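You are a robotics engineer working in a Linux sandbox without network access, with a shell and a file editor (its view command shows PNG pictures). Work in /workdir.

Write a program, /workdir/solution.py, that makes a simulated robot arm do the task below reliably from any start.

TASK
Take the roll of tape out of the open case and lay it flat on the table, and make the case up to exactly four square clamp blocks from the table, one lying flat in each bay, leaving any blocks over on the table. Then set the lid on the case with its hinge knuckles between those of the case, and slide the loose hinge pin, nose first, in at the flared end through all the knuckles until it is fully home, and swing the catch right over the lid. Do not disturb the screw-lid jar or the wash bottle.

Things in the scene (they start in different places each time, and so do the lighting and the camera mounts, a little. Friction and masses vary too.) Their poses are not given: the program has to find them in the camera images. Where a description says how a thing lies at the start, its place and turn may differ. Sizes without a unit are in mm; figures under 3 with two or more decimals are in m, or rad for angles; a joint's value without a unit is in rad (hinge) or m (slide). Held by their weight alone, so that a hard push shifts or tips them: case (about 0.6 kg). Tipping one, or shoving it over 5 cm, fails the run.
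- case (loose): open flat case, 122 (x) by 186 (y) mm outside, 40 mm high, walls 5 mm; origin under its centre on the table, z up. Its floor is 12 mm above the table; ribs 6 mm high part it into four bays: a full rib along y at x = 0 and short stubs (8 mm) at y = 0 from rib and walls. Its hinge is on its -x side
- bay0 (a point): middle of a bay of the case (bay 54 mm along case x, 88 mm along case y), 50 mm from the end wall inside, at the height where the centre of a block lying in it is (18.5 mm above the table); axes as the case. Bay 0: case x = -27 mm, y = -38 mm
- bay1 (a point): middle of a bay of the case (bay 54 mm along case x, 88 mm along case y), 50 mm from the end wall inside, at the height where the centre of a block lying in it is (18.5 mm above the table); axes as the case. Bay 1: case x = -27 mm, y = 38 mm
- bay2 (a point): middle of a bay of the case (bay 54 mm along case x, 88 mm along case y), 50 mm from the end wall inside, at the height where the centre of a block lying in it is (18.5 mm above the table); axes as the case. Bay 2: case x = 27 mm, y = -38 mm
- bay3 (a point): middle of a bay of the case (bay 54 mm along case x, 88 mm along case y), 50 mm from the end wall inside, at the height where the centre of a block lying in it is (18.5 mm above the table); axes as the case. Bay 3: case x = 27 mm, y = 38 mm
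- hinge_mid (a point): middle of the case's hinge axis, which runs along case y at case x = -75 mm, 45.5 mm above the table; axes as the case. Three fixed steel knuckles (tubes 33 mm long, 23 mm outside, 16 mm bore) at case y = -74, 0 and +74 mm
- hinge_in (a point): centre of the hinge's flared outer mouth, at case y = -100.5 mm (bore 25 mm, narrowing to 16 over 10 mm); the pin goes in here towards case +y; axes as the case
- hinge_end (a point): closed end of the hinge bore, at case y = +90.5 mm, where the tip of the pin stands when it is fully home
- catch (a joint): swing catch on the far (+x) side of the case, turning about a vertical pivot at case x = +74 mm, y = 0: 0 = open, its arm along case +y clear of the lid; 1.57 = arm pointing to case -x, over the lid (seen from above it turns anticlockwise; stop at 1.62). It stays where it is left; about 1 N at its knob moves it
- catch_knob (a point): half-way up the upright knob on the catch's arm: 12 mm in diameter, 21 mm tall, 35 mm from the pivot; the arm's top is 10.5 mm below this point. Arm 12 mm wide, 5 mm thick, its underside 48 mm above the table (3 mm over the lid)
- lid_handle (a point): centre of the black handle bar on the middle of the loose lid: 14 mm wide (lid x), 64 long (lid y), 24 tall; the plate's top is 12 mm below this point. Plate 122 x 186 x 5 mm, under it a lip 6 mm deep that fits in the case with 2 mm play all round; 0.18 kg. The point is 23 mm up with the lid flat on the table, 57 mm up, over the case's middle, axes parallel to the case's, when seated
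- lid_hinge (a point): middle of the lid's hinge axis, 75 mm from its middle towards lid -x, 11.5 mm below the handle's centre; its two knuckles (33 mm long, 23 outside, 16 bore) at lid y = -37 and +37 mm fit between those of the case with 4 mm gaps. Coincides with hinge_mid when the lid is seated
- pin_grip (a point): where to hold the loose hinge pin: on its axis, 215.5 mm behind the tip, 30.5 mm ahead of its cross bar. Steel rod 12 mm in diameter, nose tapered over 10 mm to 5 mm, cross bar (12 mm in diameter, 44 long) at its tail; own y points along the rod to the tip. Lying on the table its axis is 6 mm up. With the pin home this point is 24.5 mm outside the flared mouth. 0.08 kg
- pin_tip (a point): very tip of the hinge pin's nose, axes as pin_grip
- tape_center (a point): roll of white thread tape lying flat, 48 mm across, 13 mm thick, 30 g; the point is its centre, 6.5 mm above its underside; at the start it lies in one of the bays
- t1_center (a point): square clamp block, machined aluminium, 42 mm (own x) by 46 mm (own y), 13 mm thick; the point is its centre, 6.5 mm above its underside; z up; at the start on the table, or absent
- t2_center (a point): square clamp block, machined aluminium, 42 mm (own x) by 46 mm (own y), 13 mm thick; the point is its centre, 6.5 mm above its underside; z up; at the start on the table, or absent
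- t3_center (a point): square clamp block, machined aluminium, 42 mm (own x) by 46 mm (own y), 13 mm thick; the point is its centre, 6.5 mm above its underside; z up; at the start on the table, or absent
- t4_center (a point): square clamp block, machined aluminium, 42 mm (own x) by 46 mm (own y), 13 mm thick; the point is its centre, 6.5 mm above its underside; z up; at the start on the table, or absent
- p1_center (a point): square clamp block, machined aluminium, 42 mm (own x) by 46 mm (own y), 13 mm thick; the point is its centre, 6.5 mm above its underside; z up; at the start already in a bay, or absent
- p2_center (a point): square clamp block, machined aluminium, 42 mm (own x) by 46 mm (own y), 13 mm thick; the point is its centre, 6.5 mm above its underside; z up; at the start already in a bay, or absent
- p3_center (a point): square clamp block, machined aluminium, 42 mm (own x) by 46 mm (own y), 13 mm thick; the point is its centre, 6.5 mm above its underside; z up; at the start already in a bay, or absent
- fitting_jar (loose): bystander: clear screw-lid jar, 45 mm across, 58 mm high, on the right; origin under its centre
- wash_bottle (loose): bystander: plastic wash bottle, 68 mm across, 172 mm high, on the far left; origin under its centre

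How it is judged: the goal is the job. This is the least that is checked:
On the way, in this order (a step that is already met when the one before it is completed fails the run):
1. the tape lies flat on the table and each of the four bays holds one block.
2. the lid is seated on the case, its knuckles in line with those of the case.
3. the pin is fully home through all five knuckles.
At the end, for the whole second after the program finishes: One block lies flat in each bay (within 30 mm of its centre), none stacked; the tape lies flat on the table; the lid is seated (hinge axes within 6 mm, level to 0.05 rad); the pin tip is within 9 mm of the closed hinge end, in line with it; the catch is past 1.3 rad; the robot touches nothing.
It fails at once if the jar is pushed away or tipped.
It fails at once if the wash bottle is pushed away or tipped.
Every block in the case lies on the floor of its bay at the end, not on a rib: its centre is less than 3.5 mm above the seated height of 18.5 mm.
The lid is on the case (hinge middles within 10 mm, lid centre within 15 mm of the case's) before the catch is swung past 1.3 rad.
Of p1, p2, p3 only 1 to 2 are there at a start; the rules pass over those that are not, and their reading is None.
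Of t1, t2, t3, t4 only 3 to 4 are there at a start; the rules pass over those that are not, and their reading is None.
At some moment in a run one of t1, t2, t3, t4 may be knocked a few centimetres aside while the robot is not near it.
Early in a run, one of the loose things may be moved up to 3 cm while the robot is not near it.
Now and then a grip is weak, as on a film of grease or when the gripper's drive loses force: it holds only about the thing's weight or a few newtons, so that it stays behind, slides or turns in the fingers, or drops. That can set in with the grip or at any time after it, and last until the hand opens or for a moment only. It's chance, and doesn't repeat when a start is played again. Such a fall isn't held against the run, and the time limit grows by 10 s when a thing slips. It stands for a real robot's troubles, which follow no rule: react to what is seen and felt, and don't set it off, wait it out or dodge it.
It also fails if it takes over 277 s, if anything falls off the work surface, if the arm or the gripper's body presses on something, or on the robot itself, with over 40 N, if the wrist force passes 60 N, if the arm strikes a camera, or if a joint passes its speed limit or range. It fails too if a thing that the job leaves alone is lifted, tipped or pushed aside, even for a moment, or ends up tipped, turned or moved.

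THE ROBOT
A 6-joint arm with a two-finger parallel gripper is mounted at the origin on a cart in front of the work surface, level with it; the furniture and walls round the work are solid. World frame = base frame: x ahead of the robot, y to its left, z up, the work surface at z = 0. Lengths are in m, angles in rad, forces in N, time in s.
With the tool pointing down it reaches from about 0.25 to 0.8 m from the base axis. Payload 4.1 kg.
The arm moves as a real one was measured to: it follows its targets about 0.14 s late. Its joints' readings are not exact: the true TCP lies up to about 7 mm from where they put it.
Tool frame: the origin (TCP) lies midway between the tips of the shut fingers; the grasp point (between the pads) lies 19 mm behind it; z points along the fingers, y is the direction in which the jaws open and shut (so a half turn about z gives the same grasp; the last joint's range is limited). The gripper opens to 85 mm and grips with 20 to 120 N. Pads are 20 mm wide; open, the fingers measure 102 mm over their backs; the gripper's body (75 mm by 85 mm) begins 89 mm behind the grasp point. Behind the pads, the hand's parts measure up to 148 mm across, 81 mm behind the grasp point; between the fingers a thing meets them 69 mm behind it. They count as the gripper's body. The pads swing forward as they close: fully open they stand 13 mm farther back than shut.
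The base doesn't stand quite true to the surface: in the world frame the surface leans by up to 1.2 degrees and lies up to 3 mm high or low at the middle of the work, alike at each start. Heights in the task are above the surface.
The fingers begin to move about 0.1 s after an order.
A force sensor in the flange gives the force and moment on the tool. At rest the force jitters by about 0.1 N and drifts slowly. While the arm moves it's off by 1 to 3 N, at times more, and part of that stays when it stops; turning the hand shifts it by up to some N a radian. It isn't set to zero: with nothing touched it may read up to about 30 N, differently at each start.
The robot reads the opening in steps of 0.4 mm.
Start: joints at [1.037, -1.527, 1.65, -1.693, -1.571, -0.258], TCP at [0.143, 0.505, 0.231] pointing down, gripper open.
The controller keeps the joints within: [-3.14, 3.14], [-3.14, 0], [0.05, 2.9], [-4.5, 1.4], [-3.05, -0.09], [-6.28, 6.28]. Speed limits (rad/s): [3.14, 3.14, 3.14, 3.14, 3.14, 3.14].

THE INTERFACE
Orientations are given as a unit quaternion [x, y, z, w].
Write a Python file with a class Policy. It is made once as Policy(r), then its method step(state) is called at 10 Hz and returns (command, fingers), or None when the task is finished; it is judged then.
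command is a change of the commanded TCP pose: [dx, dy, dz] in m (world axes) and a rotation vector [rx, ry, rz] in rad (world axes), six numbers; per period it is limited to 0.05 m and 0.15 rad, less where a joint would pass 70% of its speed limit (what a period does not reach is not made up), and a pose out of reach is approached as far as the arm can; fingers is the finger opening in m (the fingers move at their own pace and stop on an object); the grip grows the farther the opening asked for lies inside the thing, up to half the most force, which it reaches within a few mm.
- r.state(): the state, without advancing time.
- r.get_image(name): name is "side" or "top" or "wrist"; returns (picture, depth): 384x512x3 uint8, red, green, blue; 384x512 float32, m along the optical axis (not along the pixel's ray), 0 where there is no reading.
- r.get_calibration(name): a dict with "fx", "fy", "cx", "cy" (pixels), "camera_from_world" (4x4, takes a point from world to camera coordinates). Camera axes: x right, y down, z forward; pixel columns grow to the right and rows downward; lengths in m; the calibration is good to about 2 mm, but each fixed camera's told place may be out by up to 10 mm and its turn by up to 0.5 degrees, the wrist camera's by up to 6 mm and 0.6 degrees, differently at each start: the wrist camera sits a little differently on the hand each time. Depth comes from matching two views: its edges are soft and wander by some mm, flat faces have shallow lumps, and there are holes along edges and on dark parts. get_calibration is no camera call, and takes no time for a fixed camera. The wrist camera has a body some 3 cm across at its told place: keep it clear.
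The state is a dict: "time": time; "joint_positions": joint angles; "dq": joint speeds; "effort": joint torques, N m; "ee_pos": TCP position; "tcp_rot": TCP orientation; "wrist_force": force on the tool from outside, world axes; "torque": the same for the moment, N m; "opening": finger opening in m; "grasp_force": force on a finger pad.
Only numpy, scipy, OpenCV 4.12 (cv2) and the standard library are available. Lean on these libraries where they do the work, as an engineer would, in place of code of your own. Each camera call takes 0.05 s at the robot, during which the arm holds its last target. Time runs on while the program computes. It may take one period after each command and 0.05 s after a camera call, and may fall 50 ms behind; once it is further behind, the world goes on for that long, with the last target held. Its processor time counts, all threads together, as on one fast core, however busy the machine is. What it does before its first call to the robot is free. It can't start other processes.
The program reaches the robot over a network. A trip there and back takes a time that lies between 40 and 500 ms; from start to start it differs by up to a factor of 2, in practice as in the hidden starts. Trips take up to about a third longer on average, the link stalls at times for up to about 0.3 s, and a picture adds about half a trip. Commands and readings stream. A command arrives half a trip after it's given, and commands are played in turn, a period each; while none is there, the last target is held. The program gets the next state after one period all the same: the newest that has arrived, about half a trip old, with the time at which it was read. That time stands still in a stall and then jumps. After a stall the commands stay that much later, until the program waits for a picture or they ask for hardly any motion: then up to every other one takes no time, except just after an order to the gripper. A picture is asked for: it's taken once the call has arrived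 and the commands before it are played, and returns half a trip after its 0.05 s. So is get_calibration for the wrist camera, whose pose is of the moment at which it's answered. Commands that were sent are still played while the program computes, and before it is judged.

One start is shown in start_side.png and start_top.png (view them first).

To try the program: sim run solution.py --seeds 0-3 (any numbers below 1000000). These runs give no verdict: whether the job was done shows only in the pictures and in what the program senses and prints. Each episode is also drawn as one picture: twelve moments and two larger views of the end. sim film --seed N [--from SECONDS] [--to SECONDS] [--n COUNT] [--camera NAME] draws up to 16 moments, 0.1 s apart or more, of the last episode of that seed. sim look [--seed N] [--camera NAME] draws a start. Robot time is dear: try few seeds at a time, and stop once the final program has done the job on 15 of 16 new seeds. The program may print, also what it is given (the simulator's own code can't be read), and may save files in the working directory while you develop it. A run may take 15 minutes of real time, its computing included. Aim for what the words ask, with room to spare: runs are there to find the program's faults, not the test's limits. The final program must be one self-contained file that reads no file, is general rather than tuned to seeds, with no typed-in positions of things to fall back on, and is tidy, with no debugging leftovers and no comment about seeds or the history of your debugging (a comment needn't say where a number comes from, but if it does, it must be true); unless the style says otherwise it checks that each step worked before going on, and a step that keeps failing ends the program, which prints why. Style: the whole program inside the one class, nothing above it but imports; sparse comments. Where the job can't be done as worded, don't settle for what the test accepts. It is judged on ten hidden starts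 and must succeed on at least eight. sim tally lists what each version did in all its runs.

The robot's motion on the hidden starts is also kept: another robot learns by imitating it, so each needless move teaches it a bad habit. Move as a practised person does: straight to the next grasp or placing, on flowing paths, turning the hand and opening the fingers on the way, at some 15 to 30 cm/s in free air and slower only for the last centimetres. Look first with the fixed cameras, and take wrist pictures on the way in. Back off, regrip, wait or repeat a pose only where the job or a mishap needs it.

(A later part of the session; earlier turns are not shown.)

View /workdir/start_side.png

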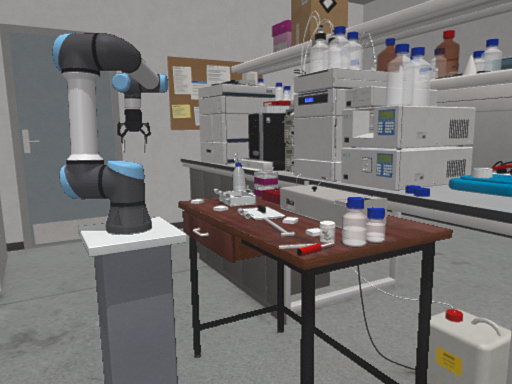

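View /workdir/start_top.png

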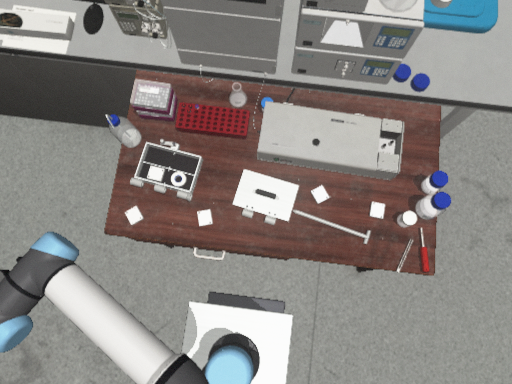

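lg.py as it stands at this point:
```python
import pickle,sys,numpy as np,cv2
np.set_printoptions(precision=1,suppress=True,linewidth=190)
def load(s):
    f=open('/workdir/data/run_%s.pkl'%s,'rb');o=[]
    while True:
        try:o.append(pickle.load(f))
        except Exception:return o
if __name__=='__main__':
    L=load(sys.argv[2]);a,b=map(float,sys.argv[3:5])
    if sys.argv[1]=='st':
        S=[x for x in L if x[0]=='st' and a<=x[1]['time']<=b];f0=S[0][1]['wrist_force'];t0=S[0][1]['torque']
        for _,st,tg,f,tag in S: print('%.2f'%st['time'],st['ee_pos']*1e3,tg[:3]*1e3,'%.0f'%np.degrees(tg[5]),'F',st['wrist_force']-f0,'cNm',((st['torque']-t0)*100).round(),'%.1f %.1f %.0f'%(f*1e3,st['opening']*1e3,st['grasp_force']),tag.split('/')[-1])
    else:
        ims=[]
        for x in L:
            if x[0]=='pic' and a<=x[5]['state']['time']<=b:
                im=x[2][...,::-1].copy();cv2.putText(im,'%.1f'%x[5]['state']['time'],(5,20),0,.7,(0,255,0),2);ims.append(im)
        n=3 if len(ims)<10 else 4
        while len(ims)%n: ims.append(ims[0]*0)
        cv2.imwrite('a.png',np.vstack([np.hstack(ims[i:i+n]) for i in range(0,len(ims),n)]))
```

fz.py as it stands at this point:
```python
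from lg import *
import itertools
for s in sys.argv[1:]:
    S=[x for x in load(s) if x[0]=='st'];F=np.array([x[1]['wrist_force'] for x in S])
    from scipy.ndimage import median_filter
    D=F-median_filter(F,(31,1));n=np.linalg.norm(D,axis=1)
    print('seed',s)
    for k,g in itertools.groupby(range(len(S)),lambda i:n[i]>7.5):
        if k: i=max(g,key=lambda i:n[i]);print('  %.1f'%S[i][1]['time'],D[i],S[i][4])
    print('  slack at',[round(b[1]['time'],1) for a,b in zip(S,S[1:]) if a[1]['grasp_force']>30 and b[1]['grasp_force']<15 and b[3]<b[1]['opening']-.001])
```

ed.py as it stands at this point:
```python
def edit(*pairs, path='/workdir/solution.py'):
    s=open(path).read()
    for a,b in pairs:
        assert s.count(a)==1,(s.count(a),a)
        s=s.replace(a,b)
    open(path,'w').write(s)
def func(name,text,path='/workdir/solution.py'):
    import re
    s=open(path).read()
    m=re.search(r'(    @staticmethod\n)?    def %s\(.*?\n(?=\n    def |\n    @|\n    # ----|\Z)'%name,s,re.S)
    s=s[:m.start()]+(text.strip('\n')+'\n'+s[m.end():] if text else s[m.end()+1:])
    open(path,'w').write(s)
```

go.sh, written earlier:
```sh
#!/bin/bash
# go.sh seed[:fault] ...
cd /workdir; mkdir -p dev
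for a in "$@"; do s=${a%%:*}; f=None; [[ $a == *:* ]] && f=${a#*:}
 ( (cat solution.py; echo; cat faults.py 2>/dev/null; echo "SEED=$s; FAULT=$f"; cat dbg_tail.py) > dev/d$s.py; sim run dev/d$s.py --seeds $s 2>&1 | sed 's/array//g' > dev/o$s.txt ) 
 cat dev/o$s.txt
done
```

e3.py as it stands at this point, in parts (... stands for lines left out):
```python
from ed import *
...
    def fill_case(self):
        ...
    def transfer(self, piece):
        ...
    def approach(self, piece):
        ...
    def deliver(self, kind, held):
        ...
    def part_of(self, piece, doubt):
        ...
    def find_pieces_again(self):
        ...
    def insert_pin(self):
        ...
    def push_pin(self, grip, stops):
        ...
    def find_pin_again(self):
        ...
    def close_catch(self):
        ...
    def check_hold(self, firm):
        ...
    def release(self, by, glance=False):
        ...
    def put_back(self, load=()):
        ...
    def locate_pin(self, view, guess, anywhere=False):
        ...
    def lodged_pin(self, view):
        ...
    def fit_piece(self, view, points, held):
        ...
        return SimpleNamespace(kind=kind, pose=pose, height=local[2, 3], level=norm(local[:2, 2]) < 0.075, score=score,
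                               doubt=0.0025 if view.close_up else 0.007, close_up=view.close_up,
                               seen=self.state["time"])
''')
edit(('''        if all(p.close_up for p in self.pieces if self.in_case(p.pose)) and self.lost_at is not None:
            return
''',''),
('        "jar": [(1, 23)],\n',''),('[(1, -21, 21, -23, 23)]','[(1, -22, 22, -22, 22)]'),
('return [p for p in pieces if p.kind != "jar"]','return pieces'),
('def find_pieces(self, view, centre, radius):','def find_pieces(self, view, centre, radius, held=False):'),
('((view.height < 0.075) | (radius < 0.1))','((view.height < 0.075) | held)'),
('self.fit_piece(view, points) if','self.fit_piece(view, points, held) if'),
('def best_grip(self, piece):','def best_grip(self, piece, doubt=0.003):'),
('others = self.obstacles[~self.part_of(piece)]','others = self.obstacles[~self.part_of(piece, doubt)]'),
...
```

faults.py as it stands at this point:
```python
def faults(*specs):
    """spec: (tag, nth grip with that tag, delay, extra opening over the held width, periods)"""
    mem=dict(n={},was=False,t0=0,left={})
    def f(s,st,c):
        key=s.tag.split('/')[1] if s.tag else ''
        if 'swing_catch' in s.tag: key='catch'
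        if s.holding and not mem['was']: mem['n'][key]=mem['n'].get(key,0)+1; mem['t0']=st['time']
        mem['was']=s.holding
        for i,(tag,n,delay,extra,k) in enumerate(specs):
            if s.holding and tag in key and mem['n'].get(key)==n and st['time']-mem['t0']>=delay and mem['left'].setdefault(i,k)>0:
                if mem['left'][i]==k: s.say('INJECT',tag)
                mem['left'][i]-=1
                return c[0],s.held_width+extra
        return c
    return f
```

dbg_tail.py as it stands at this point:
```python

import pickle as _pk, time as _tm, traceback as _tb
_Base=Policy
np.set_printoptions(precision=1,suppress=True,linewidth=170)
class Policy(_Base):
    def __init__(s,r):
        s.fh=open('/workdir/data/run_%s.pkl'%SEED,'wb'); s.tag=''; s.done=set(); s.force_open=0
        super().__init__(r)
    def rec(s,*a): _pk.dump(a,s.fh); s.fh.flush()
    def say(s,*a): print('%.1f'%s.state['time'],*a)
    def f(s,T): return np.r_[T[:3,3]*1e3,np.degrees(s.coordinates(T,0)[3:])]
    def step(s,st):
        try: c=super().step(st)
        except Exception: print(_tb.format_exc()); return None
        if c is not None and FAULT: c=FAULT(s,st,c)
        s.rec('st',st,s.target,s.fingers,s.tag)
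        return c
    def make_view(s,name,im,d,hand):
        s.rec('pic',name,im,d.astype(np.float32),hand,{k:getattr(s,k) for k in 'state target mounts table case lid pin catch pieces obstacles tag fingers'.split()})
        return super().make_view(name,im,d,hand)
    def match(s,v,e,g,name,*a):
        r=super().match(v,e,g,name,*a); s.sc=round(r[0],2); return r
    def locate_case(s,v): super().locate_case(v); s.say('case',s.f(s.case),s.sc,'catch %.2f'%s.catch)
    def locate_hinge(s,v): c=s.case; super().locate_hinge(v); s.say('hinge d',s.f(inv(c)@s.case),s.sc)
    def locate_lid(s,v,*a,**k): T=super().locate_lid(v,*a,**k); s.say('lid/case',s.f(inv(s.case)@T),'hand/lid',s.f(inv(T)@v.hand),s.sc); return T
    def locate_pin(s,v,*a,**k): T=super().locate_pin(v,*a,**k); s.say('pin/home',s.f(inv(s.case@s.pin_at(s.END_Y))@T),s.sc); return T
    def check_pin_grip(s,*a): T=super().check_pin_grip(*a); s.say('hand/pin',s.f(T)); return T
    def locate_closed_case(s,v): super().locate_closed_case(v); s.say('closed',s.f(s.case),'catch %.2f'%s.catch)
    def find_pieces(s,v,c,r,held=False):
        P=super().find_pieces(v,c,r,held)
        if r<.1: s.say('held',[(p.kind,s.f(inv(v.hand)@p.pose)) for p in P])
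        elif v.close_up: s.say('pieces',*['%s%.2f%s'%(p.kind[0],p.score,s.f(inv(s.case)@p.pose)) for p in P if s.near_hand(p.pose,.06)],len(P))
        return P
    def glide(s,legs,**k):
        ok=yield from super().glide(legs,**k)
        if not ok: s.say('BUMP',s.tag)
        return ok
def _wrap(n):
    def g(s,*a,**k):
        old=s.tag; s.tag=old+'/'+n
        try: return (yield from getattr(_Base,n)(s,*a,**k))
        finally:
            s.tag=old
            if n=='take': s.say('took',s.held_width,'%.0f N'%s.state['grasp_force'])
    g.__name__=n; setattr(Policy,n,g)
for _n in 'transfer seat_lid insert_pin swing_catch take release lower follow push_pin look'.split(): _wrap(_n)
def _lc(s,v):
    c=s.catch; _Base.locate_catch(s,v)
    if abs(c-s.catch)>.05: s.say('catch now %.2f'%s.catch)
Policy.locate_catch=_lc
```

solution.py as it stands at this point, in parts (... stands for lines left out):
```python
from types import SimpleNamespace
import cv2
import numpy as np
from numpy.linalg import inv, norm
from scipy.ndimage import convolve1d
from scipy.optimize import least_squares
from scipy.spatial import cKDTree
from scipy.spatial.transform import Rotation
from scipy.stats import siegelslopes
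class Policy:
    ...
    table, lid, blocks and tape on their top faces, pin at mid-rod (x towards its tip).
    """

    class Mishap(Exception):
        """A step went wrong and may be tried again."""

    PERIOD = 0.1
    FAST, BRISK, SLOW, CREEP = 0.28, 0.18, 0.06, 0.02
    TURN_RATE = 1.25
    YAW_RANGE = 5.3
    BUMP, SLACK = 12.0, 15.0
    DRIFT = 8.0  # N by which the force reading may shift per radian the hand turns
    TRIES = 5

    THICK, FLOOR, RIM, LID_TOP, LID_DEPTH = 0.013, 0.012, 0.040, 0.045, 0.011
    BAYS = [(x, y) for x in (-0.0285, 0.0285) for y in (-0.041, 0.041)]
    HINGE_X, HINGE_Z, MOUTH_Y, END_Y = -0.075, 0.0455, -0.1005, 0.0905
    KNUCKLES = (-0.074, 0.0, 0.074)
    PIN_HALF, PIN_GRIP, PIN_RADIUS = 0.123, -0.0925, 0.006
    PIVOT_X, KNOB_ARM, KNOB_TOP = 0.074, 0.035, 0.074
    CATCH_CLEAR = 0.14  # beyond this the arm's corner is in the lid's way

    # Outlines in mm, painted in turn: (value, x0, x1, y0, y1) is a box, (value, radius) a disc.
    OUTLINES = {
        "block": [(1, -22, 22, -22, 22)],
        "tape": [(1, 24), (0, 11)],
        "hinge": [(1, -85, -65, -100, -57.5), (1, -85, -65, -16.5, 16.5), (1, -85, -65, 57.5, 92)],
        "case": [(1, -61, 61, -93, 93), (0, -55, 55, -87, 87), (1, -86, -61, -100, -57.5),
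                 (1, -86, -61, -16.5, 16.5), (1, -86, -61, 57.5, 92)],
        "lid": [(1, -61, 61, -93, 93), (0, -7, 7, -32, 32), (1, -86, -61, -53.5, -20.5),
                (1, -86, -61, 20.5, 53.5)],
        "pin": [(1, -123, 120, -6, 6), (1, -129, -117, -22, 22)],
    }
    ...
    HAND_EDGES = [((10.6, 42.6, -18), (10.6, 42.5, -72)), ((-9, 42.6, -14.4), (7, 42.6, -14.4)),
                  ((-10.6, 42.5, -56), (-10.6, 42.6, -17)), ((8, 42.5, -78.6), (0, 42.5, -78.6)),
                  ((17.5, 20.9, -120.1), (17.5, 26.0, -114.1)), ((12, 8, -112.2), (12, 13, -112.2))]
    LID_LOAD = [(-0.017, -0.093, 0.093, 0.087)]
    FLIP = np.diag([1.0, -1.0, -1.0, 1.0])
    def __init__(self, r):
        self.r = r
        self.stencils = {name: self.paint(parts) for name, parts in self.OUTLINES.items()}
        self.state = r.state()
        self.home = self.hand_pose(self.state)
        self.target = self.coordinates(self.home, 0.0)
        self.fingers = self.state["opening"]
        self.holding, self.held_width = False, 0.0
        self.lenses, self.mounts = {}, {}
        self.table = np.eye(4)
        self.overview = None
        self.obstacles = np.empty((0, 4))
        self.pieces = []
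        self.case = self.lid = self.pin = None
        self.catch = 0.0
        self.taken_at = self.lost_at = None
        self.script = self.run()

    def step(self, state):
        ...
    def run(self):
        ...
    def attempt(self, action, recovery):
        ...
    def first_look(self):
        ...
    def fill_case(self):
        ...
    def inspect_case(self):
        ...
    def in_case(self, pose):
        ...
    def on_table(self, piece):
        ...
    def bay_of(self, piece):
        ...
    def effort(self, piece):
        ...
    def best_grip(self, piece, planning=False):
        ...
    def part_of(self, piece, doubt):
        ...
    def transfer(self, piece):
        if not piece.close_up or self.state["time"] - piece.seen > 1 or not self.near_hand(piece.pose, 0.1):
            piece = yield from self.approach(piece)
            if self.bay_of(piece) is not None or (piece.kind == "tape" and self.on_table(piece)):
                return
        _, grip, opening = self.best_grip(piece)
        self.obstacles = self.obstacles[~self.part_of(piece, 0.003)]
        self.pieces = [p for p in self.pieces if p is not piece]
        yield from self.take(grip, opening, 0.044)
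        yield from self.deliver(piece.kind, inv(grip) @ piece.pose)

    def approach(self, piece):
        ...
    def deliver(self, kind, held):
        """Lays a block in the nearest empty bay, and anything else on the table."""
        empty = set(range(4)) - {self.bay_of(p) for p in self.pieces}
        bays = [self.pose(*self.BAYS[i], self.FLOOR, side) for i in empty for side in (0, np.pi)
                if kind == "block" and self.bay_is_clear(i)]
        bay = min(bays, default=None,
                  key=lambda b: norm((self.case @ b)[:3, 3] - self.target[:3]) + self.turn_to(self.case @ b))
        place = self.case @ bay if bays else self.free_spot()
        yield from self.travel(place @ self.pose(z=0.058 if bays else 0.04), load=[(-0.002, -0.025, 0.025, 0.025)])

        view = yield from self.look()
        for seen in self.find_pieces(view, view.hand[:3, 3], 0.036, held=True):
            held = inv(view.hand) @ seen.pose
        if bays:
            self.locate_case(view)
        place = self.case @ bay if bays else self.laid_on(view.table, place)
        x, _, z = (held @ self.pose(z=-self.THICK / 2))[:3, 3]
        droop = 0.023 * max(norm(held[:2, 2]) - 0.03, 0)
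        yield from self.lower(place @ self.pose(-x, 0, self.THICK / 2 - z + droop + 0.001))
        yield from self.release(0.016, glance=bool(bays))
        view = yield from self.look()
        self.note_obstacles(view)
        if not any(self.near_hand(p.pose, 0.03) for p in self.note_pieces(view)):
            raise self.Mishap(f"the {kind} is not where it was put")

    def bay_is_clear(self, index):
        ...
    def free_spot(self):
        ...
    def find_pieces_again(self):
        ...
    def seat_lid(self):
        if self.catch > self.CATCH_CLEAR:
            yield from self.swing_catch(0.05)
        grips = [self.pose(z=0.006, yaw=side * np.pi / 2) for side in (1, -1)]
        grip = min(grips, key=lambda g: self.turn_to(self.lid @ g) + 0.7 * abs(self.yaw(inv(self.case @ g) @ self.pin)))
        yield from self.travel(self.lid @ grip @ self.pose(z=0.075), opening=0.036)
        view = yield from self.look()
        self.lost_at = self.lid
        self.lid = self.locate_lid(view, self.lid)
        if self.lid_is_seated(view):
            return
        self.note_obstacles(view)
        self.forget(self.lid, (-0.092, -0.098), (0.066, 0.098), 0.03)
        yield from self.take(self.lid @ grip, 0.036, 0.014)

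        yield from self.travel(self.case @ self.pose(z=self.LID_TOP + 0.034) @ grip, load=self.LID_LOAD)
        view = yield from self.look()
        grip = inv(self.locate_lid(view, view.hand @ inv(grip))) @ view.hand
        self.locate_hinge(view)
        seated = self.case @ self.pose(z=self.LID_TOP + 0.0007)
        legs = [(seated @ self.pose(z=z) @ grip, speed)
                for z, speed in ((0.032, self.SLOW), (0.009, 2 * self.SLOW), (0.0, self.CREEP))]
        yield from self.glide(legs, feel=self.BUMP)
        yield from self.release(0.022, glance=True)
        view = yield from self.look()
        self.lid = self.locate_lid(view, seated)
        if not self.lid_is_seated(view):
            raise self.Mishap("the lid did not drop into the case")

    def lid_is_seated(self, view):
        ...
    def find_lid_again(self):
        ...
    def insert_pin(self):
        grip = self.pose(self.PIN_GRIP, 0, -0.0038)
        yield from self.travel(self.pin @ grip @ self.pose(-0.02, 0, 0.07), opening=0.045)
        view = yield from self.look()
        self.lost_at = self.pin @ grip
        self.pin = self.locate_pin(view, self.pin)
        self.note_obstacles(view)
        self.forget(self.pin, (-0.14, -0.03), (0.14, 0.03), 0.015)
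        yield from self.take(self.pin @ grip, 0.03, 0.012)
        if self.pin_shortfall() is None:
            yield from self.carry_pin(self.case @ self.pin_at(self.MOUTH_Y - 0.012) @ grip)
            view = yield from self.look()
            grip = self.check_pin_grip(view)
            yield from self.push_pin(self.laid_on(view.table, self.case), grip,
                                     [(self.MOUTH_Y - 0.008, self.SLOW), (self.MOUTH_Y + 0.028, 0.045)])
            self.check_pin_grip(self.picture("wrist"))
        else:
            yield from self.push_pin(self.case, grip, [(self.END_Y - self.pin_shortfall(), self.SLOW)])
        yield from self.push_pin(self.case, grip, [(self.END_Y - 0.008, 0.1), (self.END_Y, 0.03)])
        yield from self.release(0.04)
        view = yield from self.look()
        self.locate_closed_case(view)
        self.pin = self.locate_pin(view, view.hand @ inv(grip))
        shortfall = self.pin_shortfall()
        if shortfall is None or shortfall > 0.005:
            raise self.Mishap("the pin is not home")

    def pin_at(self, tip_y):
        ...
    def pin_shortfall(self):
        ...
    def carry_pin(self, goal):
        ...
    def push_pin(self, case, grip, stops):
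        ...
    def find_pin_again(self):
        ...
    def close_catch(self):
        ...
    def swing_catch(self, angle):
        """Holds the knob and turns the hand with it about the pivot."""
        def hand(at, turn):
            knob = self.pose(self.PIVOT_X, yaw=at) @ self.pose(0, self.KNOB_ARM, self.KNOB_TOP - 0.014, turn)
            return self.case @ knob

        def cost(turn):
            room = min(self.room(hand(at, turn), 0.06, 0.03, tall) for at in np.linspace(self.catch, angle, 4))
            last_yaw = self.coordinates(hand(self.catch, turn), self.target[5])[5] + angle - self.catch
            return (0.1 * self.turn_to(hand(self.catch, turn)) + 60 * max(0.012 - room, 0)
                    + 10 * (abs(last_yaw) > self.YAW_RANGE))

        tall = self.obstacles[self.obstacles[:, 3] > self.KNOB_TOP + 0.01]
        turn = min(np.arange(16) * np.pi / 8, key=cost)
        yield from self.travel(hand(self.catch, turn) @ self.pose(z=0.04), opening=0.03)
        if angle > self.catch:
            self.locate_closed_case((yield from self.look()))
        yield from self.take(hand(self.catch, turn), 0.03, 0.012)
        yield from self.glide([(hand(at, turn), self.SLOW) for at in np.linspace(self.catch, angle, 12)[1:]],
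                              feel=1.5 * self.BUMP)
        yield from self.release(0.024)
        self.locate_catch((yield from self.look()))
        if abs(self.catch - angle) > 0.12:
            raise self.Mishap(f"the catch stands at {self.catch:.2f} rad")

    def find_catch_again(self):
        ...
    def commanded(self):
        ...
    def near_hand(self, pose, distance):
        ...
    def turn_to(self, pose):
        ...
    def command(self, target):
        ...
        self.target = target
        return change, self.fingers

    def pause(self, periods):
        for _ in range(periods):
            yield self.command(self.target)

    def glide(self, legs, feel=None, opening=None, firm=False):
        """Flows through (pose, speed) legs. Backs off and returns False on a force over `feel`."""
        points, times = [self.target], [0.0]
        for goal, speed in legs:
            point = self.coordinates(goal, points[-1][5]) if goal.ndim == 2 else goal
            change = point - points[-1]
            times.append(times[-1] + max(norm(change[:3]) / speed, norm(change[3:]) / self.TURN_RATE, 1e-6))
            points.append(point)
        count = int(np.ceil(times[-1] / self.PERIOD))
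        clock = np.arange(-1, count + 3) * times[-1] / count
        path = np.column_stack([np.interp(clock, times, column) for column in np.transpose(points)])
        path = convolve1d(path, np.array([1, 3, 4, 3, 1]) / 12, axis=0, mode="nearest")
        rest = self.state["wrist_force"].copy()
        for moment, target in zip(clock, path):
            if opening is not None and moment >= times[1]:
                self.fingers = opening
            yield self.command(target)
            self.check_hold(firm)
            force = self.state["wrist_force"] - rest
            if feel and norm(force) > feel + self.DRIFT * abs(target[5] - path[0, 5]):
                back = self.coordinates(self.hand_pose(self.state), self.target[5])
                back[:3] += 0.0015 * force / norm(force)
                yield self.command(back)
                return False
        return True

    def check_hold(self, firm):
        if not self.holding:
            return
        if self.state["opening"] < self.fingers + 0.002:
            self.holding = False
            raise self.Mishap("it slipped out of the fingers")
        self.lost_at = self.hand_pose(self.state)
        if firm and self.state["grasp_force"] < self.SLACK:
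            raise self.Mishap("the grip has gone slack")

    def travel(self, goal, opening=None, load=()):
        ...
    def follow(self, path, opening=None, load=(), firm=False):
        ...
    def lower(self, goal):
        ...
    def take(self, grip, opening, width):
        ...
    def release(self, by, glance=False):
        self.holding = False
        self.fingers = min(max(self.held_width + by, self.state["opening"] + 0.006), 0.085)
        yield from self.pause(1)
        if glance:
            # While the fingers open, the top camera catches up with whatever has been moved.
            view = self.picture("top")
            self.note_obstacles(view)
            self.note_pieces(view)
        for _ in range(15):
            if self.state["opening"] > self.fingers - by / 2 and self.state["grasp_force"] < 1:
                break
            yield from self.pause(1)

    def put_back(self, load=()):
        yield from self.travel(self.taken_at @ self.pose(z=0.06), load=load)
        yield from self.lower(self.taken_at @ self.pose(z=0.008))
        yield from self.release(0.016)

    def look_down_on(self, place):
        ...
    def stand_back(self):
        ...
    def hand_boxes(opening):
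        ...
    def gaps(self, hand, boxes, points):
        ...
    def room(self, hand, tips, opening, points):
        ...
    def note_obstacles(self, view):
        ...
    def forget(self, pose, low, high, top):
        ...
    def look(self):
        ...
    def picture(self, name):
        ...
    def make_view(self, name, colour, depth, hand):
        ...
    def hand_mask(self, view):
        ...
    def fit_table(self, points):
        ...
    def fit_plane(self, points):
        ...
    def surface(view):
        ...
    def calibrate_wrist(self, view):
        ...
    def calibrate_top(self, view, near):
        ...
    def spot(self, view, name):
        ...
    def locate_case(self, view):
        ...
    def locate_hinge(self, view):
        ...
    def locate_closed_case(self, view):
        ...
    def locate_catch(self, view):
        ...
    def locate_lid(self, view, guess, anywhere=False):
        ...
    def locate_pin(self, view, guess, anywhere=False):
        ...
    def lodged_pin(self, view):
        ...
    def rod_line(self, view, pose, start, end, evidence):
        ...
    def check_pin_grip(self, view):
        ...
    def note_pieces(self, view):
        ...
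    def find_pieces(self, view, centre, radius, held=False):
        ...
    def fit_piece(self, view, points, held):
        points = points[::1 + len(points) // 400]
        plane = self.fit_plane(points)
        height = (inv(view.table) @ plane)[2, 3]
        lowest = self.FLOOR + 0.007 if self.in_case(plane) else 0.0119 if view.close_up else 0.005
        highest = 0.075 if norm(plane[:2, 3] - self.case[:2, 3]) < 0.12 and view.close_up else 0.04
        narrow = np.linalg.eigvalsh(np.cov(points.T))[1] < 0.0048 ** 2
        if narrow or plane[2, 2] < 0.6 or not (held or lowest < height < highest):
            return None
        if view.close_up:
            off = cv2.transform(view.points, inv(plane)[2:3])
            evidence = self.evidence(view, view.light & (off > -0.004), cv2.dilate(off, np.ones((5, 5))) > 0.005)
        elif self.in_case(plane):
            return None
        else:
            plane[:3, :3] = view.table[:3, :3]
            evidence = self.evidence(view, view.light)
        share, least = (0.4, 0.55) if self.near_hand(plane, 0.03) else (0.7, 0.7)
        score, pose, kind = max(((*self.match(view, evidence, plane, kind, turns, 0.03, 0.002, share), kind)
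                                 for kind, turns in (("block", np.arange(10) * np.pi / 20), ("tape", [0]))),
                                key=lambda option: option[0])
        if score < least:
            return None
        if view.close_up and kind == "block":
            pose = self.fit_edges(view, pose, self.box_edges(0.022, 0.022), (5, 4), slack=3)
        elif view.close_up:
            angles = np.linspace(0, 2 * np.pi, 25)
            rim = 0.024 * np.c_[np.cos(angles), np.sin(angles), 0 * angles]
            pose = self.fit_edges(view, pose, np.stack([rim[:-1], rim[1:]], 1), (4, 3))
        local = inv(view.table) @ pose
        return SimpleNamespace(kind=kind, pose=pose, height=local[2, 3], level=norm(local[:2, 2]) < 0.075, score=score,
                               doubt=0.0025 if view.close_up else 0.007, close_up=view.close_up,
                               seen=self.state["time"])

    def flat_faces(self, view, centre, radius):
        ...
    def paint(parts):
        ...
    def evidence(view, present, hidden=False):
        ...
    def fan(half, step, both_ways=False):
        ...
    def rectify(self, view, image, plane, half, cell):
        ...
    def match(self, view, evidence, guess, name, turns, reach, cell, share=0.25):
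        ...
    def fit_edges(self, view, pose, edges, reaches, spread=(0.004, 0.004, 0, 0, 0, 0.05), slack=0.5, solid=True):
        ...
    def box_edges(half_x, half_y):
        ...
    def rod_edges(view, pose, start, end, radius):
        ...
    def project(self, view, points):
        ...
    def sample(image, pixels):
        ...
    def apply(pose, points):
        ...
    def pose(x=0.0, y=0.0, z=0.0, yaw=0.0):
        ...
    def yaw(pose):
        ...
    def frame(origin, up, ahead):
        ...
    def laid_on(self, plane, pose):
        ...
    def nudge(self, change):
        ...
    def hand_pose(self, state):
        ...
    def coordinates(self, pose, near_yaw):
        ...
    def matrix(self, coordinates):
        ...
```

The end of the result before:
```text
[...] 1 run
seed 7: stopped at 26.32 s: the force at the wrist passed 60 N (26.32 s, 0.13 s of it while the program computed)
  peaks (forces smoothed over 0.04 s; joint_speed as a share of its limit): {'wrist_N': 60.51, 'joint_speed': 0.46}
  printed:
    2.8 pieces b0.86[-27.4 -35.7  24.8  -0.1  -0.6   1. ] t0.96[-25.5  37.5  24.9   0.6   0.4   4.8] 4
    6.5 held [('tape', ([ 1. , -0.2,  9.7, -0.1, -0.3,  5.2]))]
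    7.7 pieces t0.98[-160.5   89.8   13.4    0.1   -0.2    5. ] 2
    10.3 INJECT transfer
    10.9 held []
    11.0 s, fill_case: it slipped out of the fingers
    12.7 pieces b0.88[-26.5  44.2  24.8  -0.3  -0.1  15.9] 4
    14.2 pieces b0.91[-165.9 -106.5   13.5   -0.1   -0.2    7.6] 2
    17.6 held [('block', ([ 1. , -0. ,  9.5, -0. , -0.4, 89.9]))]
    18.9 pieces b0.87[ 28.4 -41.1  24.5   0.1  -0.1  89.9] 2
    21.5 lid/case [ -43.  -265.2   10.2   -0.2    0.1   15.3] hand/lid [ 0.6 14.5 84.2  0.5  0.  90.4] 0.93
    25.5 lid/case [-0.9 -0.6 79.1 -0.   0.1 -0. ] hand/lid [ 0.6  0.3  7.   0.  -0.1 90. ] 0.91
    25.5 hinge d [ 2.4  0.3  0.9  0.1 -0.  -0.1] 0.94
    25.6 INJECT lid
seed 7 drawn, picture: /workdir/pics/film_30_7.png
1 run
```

```bash
cd /workdir; python3 lg.py st 7 25.4 26.4 | cut -c1-150; python3 fz.py 6; (cat solution.py; cat <<'E'

_B=Policy
class Policy(_B):
    def deliver(s,kind,held):
        if kind=='tape':
            yield from _B.deliver(s,kind,held); return
        w=s.held_width; s.holding=False
        for d in (-3,-2,-1,0,1,1.5,2,2.5,3,3.5,4,4.5,5,8):
            s.fingers=w+d/1000; yield from s.pause(5); print('%.1f -> %.1f %.1f N'%(s.fingers*1e3,s.state['opening']*1e3,s.state['grasp_force']))
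        for d in (3.5,2.5,1.5):
            s.fingers=w+.015; yield from s.pause(5)
            s.fingers=w+d/1000; yield from s.pause(7); print('close %.1f -> %.1f %.1f N'%(s.fingers*1e3,s.state['opening']*1e3,s.state['grasp_force']))
        s.fingers=w+.003; yield from s.pause(5);f=s.state['wrist_force'][2]
        for i in range(20):
            yield s.command(s.target-(0,0,.00013,0,0,0)); F=s.state['wrist_force'][2]-f; print('%.1f/%.0f'%(F,s.state['grasp_force']),end=' ')
            if F>38: break
        raise SystemError
E
) > dev/g.py; sim run dev/g.py --seeds 7 | head -24
```

```text
25.63 [568.2 242.   96.5] [569.4 242.1  94. ] 85 F [0. 0. 0.] cNm [0. 0. 0.] 2.0 9.8 61 seat_lid
25.73 [568.3 242.   96.4] [570.6 242.2  88.9] 85 F [ 0.2 -0.3  0.3] cNm [ 1.  1. -1.] 2.0 9.8 61 seat_lid
25.83 [568.7 242.   95.7] [571.5 242.3  81.9] 85 F [-0.2  0.3 -0.4] cNm [ 1. -0. -2.] 2.0 12.1 28 seat_lid
25.93 [569.6 242.2  93.3] [571.9 242.4  75.7] 85 F [-0.7  0.7  0.7] cNm [2. 2. 0.] 2.0 25.4 0 seat_lid
26.03 [570.6 242.2  88.4] [572.  242.4  71.7] 85 F [0.4 0.6 0.8] cNm [-0.  2. -1.] 2.0 25.8 0 seat_lid
26.12 [571.3 242.3  82.7] [572.1 242.4  69.4] 85 F [ 0.2 -0.5  0.2] cNm [-1.  1. -2.] 2.0 24.2 0 seat_lid
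26.23 [572.4 242.5  77.4] [572.1 242.4  78.9] 85 F [-8.7 -1.8 42.7] cNm [-55. 254.  -1.] 2.0 9.4 47 seat_lid
seed 6
  10.3 [-2.2 -1.4 10.3] /transfer/take
  14.9 [-6.2 -4.3 55.2] 
  46.6 [-0.7  0.3  7.6] /seat_lid/follow
  57.0 [-5.8 -1.4 16.3] /seat_lid/take
  slack at [5.8, 20.1, 48.0, 52.7, 67.6]
seed 7: stopped at 23.04 s: the program stopped with an error, or used up its computing time (23.04 s, 0.12 s of it while the program computed)
  peaks (forces smoothed over 0.04 s; joint_speed as a share of its limit): {'wrist_N': 41.98, 'joint_speed': 0.41}
  printed:
    Traceback (most recent call last):
      File "/workdir/dev/g.py", line 78, in step
        return next(self.script, None)
      File "/workdir/dev/g.py", line 87, in run
        yield from self.attempt(self.fill_case, self.find_pieces_again)
      File "/workdir/dev/g.py", line 98, in attempt
        yield from action()
      File "/workdir/dev/g.py", line 143, in fill_case
        yield from self.transfer(min(strays or spares, key=self.effort))
      File "/workdir/dev/g.py", line 206, in transfer
        yield from self.deliver(piece.kind, inv(grip) @ piece.pose)
      File "/workdir/dev/g.py", line 1117, in deliver
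        raise SystemError
    SystemError
    34.5 -> 37.5 60.0 N
    35.5 -> 37.5 60.0 N
    36.5 -> 37.5 60.0 N
    37.5 -> 37.9 57.0 N
    38.5 -> 38.7 44.4 N
    39.0 -> 39.1 38.1 N
    39.5 -> 39.5 31.7 N
```

```bash
cd /workdir; cat > e6.py <<'E'
from ed import *
func('glide','''
    def glide(self, legs, feel=None, opening=None, firm=False):
        """Flows through (pose, speed) legs. Backs off and returns False on a force over `feel`."""
        points, times = [self.target], [0.0]
        for goal, speed in legs:
            point = self.coordinates(goal, points[-1][5]) if goal.ndim == 2 else goal
            change = point - points[-1]
            times.append(times[-1] + max(norm(change[:3]) / speed, norm(change[3:]) / self.TURN_RATE, 1e-6))
            points.append(point)
        count = int(np.ceil(times[-1] / self.PERIOD))
        clock = np.arange(-1, count + 3) * times[-1] / count
        path = np.column_stack([np.interp(clock, times, column) for column in np.transpose(points)])
        path = convolve1d(path, np.array([1, 3, 4, 3, 1]) / 12, axis=0, mode="nearest")
        rest = self.state["wrist_force"].copy()
        for moment, target in zip(clock, path):
            if opening is not None and moment >= times[1]:
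                self.fingers = opening
            yield self.command(target)
            trouble = self.grip_trouble(firm)
            force = self.state["wrist_force"] - rest
            bumped = feel and norm(force) > feel + self.DRIFT * abs(target[5] - path[0, 5])
            if bumped or (feel and trouble):
                back = self.coordinates(self.hand_pose(self.state), self.target[5])
                back[:3] += 0.0015 * force / norm(force) if bumped else 0
                yield self.command(back)
            if trouble:
                raise self.Mishap(trouble)
            if bumped:
                return False
        return True
''')
func('check_hold','''
    def grip_trouble(self, firm):
        if not self.holding:
            return None
        if self.grasps_nothing():
            self.holding = False
            return "it slipped out of the fingers"
        self.lost_at = self.hand_pose(self.state)
        return "the grip has gone slack" if firm and self.state["grasp_force"] < self.SLACK else None

    def grasps_nothing(self):
        return self.state["grasp_force"] < 0.1 and self.state["opening"] < self.fingers + 0.0007
''')
func('lower','''
    def lower(self, goal, speed, last_speed, firm=False):
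        offset = (inv(goal) @ self.commanded())[:3, 3]
        height = np.clip(offset[2], 0.05 if norm(offset[:2]) > 0.006 else 0, 0.06)
        legs = [(goal @ self.pose(z=height), speed), (goal @ self.pose(z=min(height, 0.011)), speed),
                (goal, last_speed)]
        return (yield from self.glide(legs, feel=self.BUMP, firm=firm))

    def set_down(self, goal):
        try:
            yield from self.lower(goal, 0.15, self.CREEP, firm=True)
        except self.Mishap:
            if not self.holding:
                raise
            # Should the load drop now, the fingers must be able to stop short of it.
            yield from self.lower(goal, self.SLOW, self.CREEP / 2)
''')
func('take','''
    def take(self, grip, opening, widths, squeeze=0.0014):
        """Grips a thing of one of these widths. A light squeeze lets it slide rather than jam."""
        self.fingers = opening
        self.taken_at = self.lost_at = grip
        if not (yield from self.lower(grip, self.BRISK, self.SLOW)):
            raise self.Mishap("the fingers met something on the way down")
        for width in widths:
            self.fingers = width - squeeze
            for _ in range(12):
                before = self.state
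                yield from self.pause(1)
                still = self.state["time"] > before["time"] and abs(before["opening"] - self.state["opening"]) < 0.0003
                if abs(self.state["opening"] - self.fingers) < 0.0005 or (still and self.state["grasp_force"] > 0):
                    break
            if not self.grasps_nothing() and self.state["grasp_force"] < 25000 * squeeze:
                break
        if self.grasps_nothing() or self.state["opening"] > max(widths) + 0.002:
            closed = self.state["opening"]
            yield from self.release(opening - self.fingers)
            raise self.Mishap(f"no proper grip at an opening of {closed * 1000:.0f} mm")
        self.holding = True
''')
edit(('max(self.held_width + by,','max(self.fingers + by,'),
('self.holding, self.held_width = False, 0.0','self.holding = False'),
('0.28, 0.18, 0.06, 0.02','0.28, 0.18, 0.06, 0.03'),('12.0, 15.0','12.0, 9.0'),
('yield from self.lower(self.taken_at','yield from self.set_down(self.taken_at'),
('yield from self.lower(place @','yield from self.set_down(place @'),
('''        legs = [(seated @ self.pose(z=z) @ grip, speed)
                for z, speed in ((0.032, self.SLOW), (0.009, 2 * self.SLOW), (0.0, self.CREEP))]
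        yield from self.glide(legs, feel=self.BUMP)
''','''        yield from self.set_down(seated @ grip)
'''),
('0.036, 0.014)','0.036, [0.014])'),
('grip, 0.03, 0.012)','grip, 0.03, [0.012], squeeze=0.008)'),
('turn), 0.03, 0.012)','turn), 0.03, [0.012])'),
('''        yield from self.take(grip, opening, 0.044)
''','''        lengthwise = abs(grip[:3, 1] @ piece.pose[:3, 1]) > 0.7
        widths = [0.048] if piece.kind == "tape" else [0.046, 0.042] if lengthwise else [0.042, 0.046]
        yield from self.take(grip, opening, widths)
'''),
('''        if not piece.close_up or self.state["time"] - piece.seen > 1 or not self.near_hand(piece.pose, 0.1):
''','''        fresh = piece.close_up and self.state["time"] - piece.seen < 1
        if not (fresh and self.near_hand(piece.pose, 0.1) and self.target[2] > piece.pose[2, 3] + 0.08):
'''),
('[(1, -22, 22, -22, 22)]','[(1, -21, 21, -23, 23)]'),
('''            pose = self.fit_edges(view, pose, self.box_edges(0.022, 0.022), (5, 4), slack=3)
''','''            pose = self.fit_edges(view, pose, self.box_edges(0.022, 0.022), (5,), slack=3)
            _, pose = self.match(view, evidence, pose, kind, (0, np.pi / 2), 0, 0.001)
            pose = self.fit_edges(view, pose, self.box_edges(0.021, 0.023), (3,))
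'''),
('self.release(0.016, glance','self.release(0.014, glance'),
)
E
python3 e6.py; sed -i 's/s.held_width+extra/s.fingers+extra/' faults.py; sed -i "s/s.say('took',s.held_width,/s.say('took',a[2],'%.1f'%(s.fingers*1e3),/" dbg_tail.py
./go.sh "7:faults(('transfer',2,.6,.012,2),('lid',1,2.4,.006,2),('pin',1,2.7,.016,3))" "8:faults(('transfer',1,.6,.012,2),('transfer',3,1.1,.012,2),('lid',1,1.0,.008,3),('pin',1,3.3,.016,3))" | grep -v -E " (case) "; python3 fz.py 7 8
```

```text
seed 7: ran (63.02 s, 0.34 s of it while the program computed)
  peaks (forces smoothed over 0.04 s; joint_speed as a share of its limit): {'wrist_N': 6.43, 'joint_speed': 0.47}
  printed:
    2.9 pieces b0.91[-27.3 -35.7  24.8   0.2  -0.6   0.9] t0.96[-25.5  37.5  24.9  -0.2   0.7   5.1] 4
    4.6 took [0.048] 46.6 5 N
    6.4 held [('tape', ([ 0.9, -0.2, 11. , -0.2, -0.3,  4.5]))]
    8.7 pieces t0.97[-160.4   89.9   13.4   -0.1   -0.3    5.9] 2
    10.0 pieces b0.85[-167.6    0.5   13.1    0.1   -0.   171.9] 3
    11.6 took [0.046, 0.042] 44.6 15 N
    12.3 INJECT transfer
    13.6 held []
    13.8 s, fill_case: it slipped out of the fingers
    15.2 pieces b0.82[-137.6   28.1   12.8    0.4    0.1  138. ] 5
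    17.2 took [0.046, 0.042] 44.6 15 N
    19.0 held [('block', ([-0.7, -0.9, 11. , -0. ,  0.2,  3. ]))]
    20.5 pieces b0.90[29.  39.4 24.5  0.1 -0.2  0.1] b0.80[-28.   41.   24.4   0.1   0.1  -0.1] 3
    22.4 pieces b0.96[-164.5 -106.8   12.9   -0.    -0.     7.6] 2
    23.8 took [0.046, 0.042] 44.6 15 N
    25.7 held [('block', ([ 2.2, -0. , 11.2,  0.4, -0.1, -0. ]))]
    27.2 pieces b0.84[ 26.8 -41.   24.5  -0.1   0.1   0.5] 2
    29.8 lid/case [ -43.1 -265.2   10.2   -0.2    0.2   15.3] hand/lid [ 0.4 14.5 84.2  0.5 -0.1 90.3] 0.93
    31.2 took [0.014] 12.6 16 N
    33.8 lid/case [-0.7 -0.7 79.4 -0.1 -0.   0. ] hand/lid [ 0.5  0.3  6.7  0.   0.  90. ] 0.91
    33.8 hinge d [ 2.4  0.3  1.   0.1 -0.  -0.1] 0.92
    33.9 INJECT lid
    34.5 s, seat_lid: it slipped out of the fingers
    35.7 lid/case [-2.  -0.7 44.4 -0.   0.1  0.2] hand/lid [ -1.5 -39.8 125.3   0.   -0.1  89.8] 0.17
    36.7 lid/case [-1.7 -0.5 44.8  0.   0.   0.2] hand/lid [-0.4 -1.1 81.7 -0.1  0.1 90. ] 0.74
    36.7 hinge d [ 0.2 -0.5  0.1  0.   0.  -0.1] 0.77
    39.6 pin/home [-474.    17.6  -41.8    0.5    0.5   -1.3] 0.97
    41.1 took [0.012] 4.0 61 N
    43.1 hand/pin [-92.5  -0.   -2.6   0.   -0.2   0. ]
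    43.9 INJECT pin
    44.7 s, insert_pin: the pin has turned in the fingers
    44.9 s, insert_pin: it slipped out of the fingers
    46.4 pin/home [-191.3    1.7  -26.6    0.6   -6.1    2.2] 0.97
    47.7 pin/home [-191.     3.4  -27.4    0.6   -6.6    2.2] 0.98
    49.2 took [0.012] 4.0 61 N
    51.1 hand/pin [-92.5  -0.   -2.7   0.   -0.1   0. ]
    52.6 hand/pin [-92.5  -0.1  -2.8  -0.   -0.4  -0.9]
    55.5 lid/case [-3.6  1.8 43.3 -0.1  0.1  0. ] hand/lid [ -71.4 -126.8   -0.9    0.3   -0.1   90. ] 0.67
    55.5 closed [571.4 243.7  11.3   0.2  -1.3  -5.5] catch 0.01
    55.5 pin/home [-2.5  0.   0.   0.   0.  -0. ] 0.67
    57.3 lid/case [ 1.4 -0.9 45.5  0.1 -0.1  0.4] hand/lid [72.3 35.1 54.2 -0.1  0.1 89.9] 0.65
    57.3 closed [574.6 242.5  12.1   0.3  -1.4  -5.4] catch 0.05
    58.5 took [0.012] 10.6 10 N
    60.8 catch now 1.56
    Done: four blocks in, tape out, lid seated, pin home, catch closed.
seed 7 drawn, picture: /workdir/pics/film_32_7.png
1 run
seed 8: ran (60.18 s, 0.47 s of it while the program computed)
  peaks (forces smoothed over 0.04 s; joint_speed as a share of its limit): {'wrist_N': 6.23, 'joint_speed': 0.54}
  printed:
    3.0 catch now 0.08
    3.0 pieces b0.95[-25.3 -38.7  24.9   0.4   0.2  -0.8] t0.99[-28.4  37.8  24.9  -0.1  -0.1  -6.2] 2
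    4.7 took [0.048] 46.6 4 N
    5.4 INJECT transfer
    5.9 s, fill_case: it slipped out of the fingers
    7.4 pieces 4
    9.4 took [0.042, 0.046] 40.6 16 N
    11.3 held [('block', ([-0.8,  1.8, 12.4, -0.3, -0.3, 90.5]))]
    12.7 pieces b0.66[-27.2  41.6  24.8  -0.2  -0.   85. ] 3
    14.3 pieces b0.81[-125.9  -61.4   12.6   -0.1   -0.   100.9] 3
    15.8 took [0.042, 0.046] 40.6 16 N
    17.0 INJECT transfer
    17.5 held []
    17.7 s, fill_case: it slipped out of the fingers
    19.2 pieces b0.75[ 25.3 -33.8  25.   -0.1   0.2  91.3] b0.81[-25.6 -38.5  25.   -0.3   0.2  -0.7] 4
    21.3 pieces b0.83[ -59.8 -391.4   11.2   -0.     0.5  108.4] 2
    22.7 took [0.042, 0.046] 40.6 16 N
    25.3 held [('block', ([ 0. ,  0.2, 11.5, -0.5,  0.1, 89.8]))]
    26.8 pieces b0.68[28.3 41.  24.8  0.   0.1 90.1] 2
    28.9 lid/case [ -59.3 -232.3    9.7   -0.2    0.2   -8.4] hand/lid [-3.8 10.7 83.6  0.4  0.4 89.9] 0.95
    30.3 took [0.014] 12.6 16 N
    31.3 INJECT lid
    31.9 s, seat_lid: it slipped out of the fingers
    33.1 lid/case [ -48.6 -172.4   38.8   19.5    3.3    9.1] hand/lid [ 35.   88.4 105.4 -19.9   0.1  80.1] 0.51
    34.2 lid/case [ -50.1 -172.9   37.1   19.4    3.4    9.2] hand/lid [ 1.8  1.8 83.1 -0.2 -0.  89.8] 0.95
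    35.6 took [0.014] 12.6 16 N
    37.6 lid/case [-0.1 -0.2 79.6  0.1 -0.1  0.1] hand/lid [-0.2  0.   6.3 -0.   0.1 90. ] 0.93
    37.6 hinge d [ 0.9 -1.3 -0.1  0.1  0.   0. ] 0.96
    39.1 lid/case [-0.6 -0.  44.8  0.   0.  -0.1] hand/lid [ 0.4  0.   7.2 -0.   0.1 90. ] 0.69
    39.1 hinge d [-0.3  0.2 -0.2 -0.   0.  -0. ] 0.8
    42.2 pin/home [-415.3   79.1  -41.3    0.6    0.4  -13.8] 0.98
    43.7 took [0.012] 4.0 61 N
    45.4 hand/pin [-92.6  -0.1  -2.5   0.   -4.1   0.1]
    46.8 hand/pin [-92.6  -0.2  -2.2  -0.   -4.   -0.5]
    47.0 INJECT pin
    47.7 s, insert_pin: it slipped out of the fingers
    49.1 pin/home [-76.5   0.    0.   -0.   -0.   -0. ] 0.98
    50.8 pin/home [-155.9   -0.6  -19.7    0.5   -9.7    2.6] 0.97
    52.7 took [0.012] 4.0 61 N
    53.3 BUMP /insert_pin/push_pin
    56.0 s, insert_pin: the lid is not where it should be
    57.6 s, insert_pin: the lid is not where it should be
    58.2 s, insert_pin: the lid is not where it should be
    58.9 s, insert_pin: the lid is not where it should be
    Stopped, job not done: insert_pin failed 5 times
seed 8 drawn, picture: /workdir/pics/film_33_8.png
1 run
seed 7
  11.4 [-1.8 -1.4  8.9] /transfer/take
  slack at [44.3]
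seed 8
  slack at [47.2]
```

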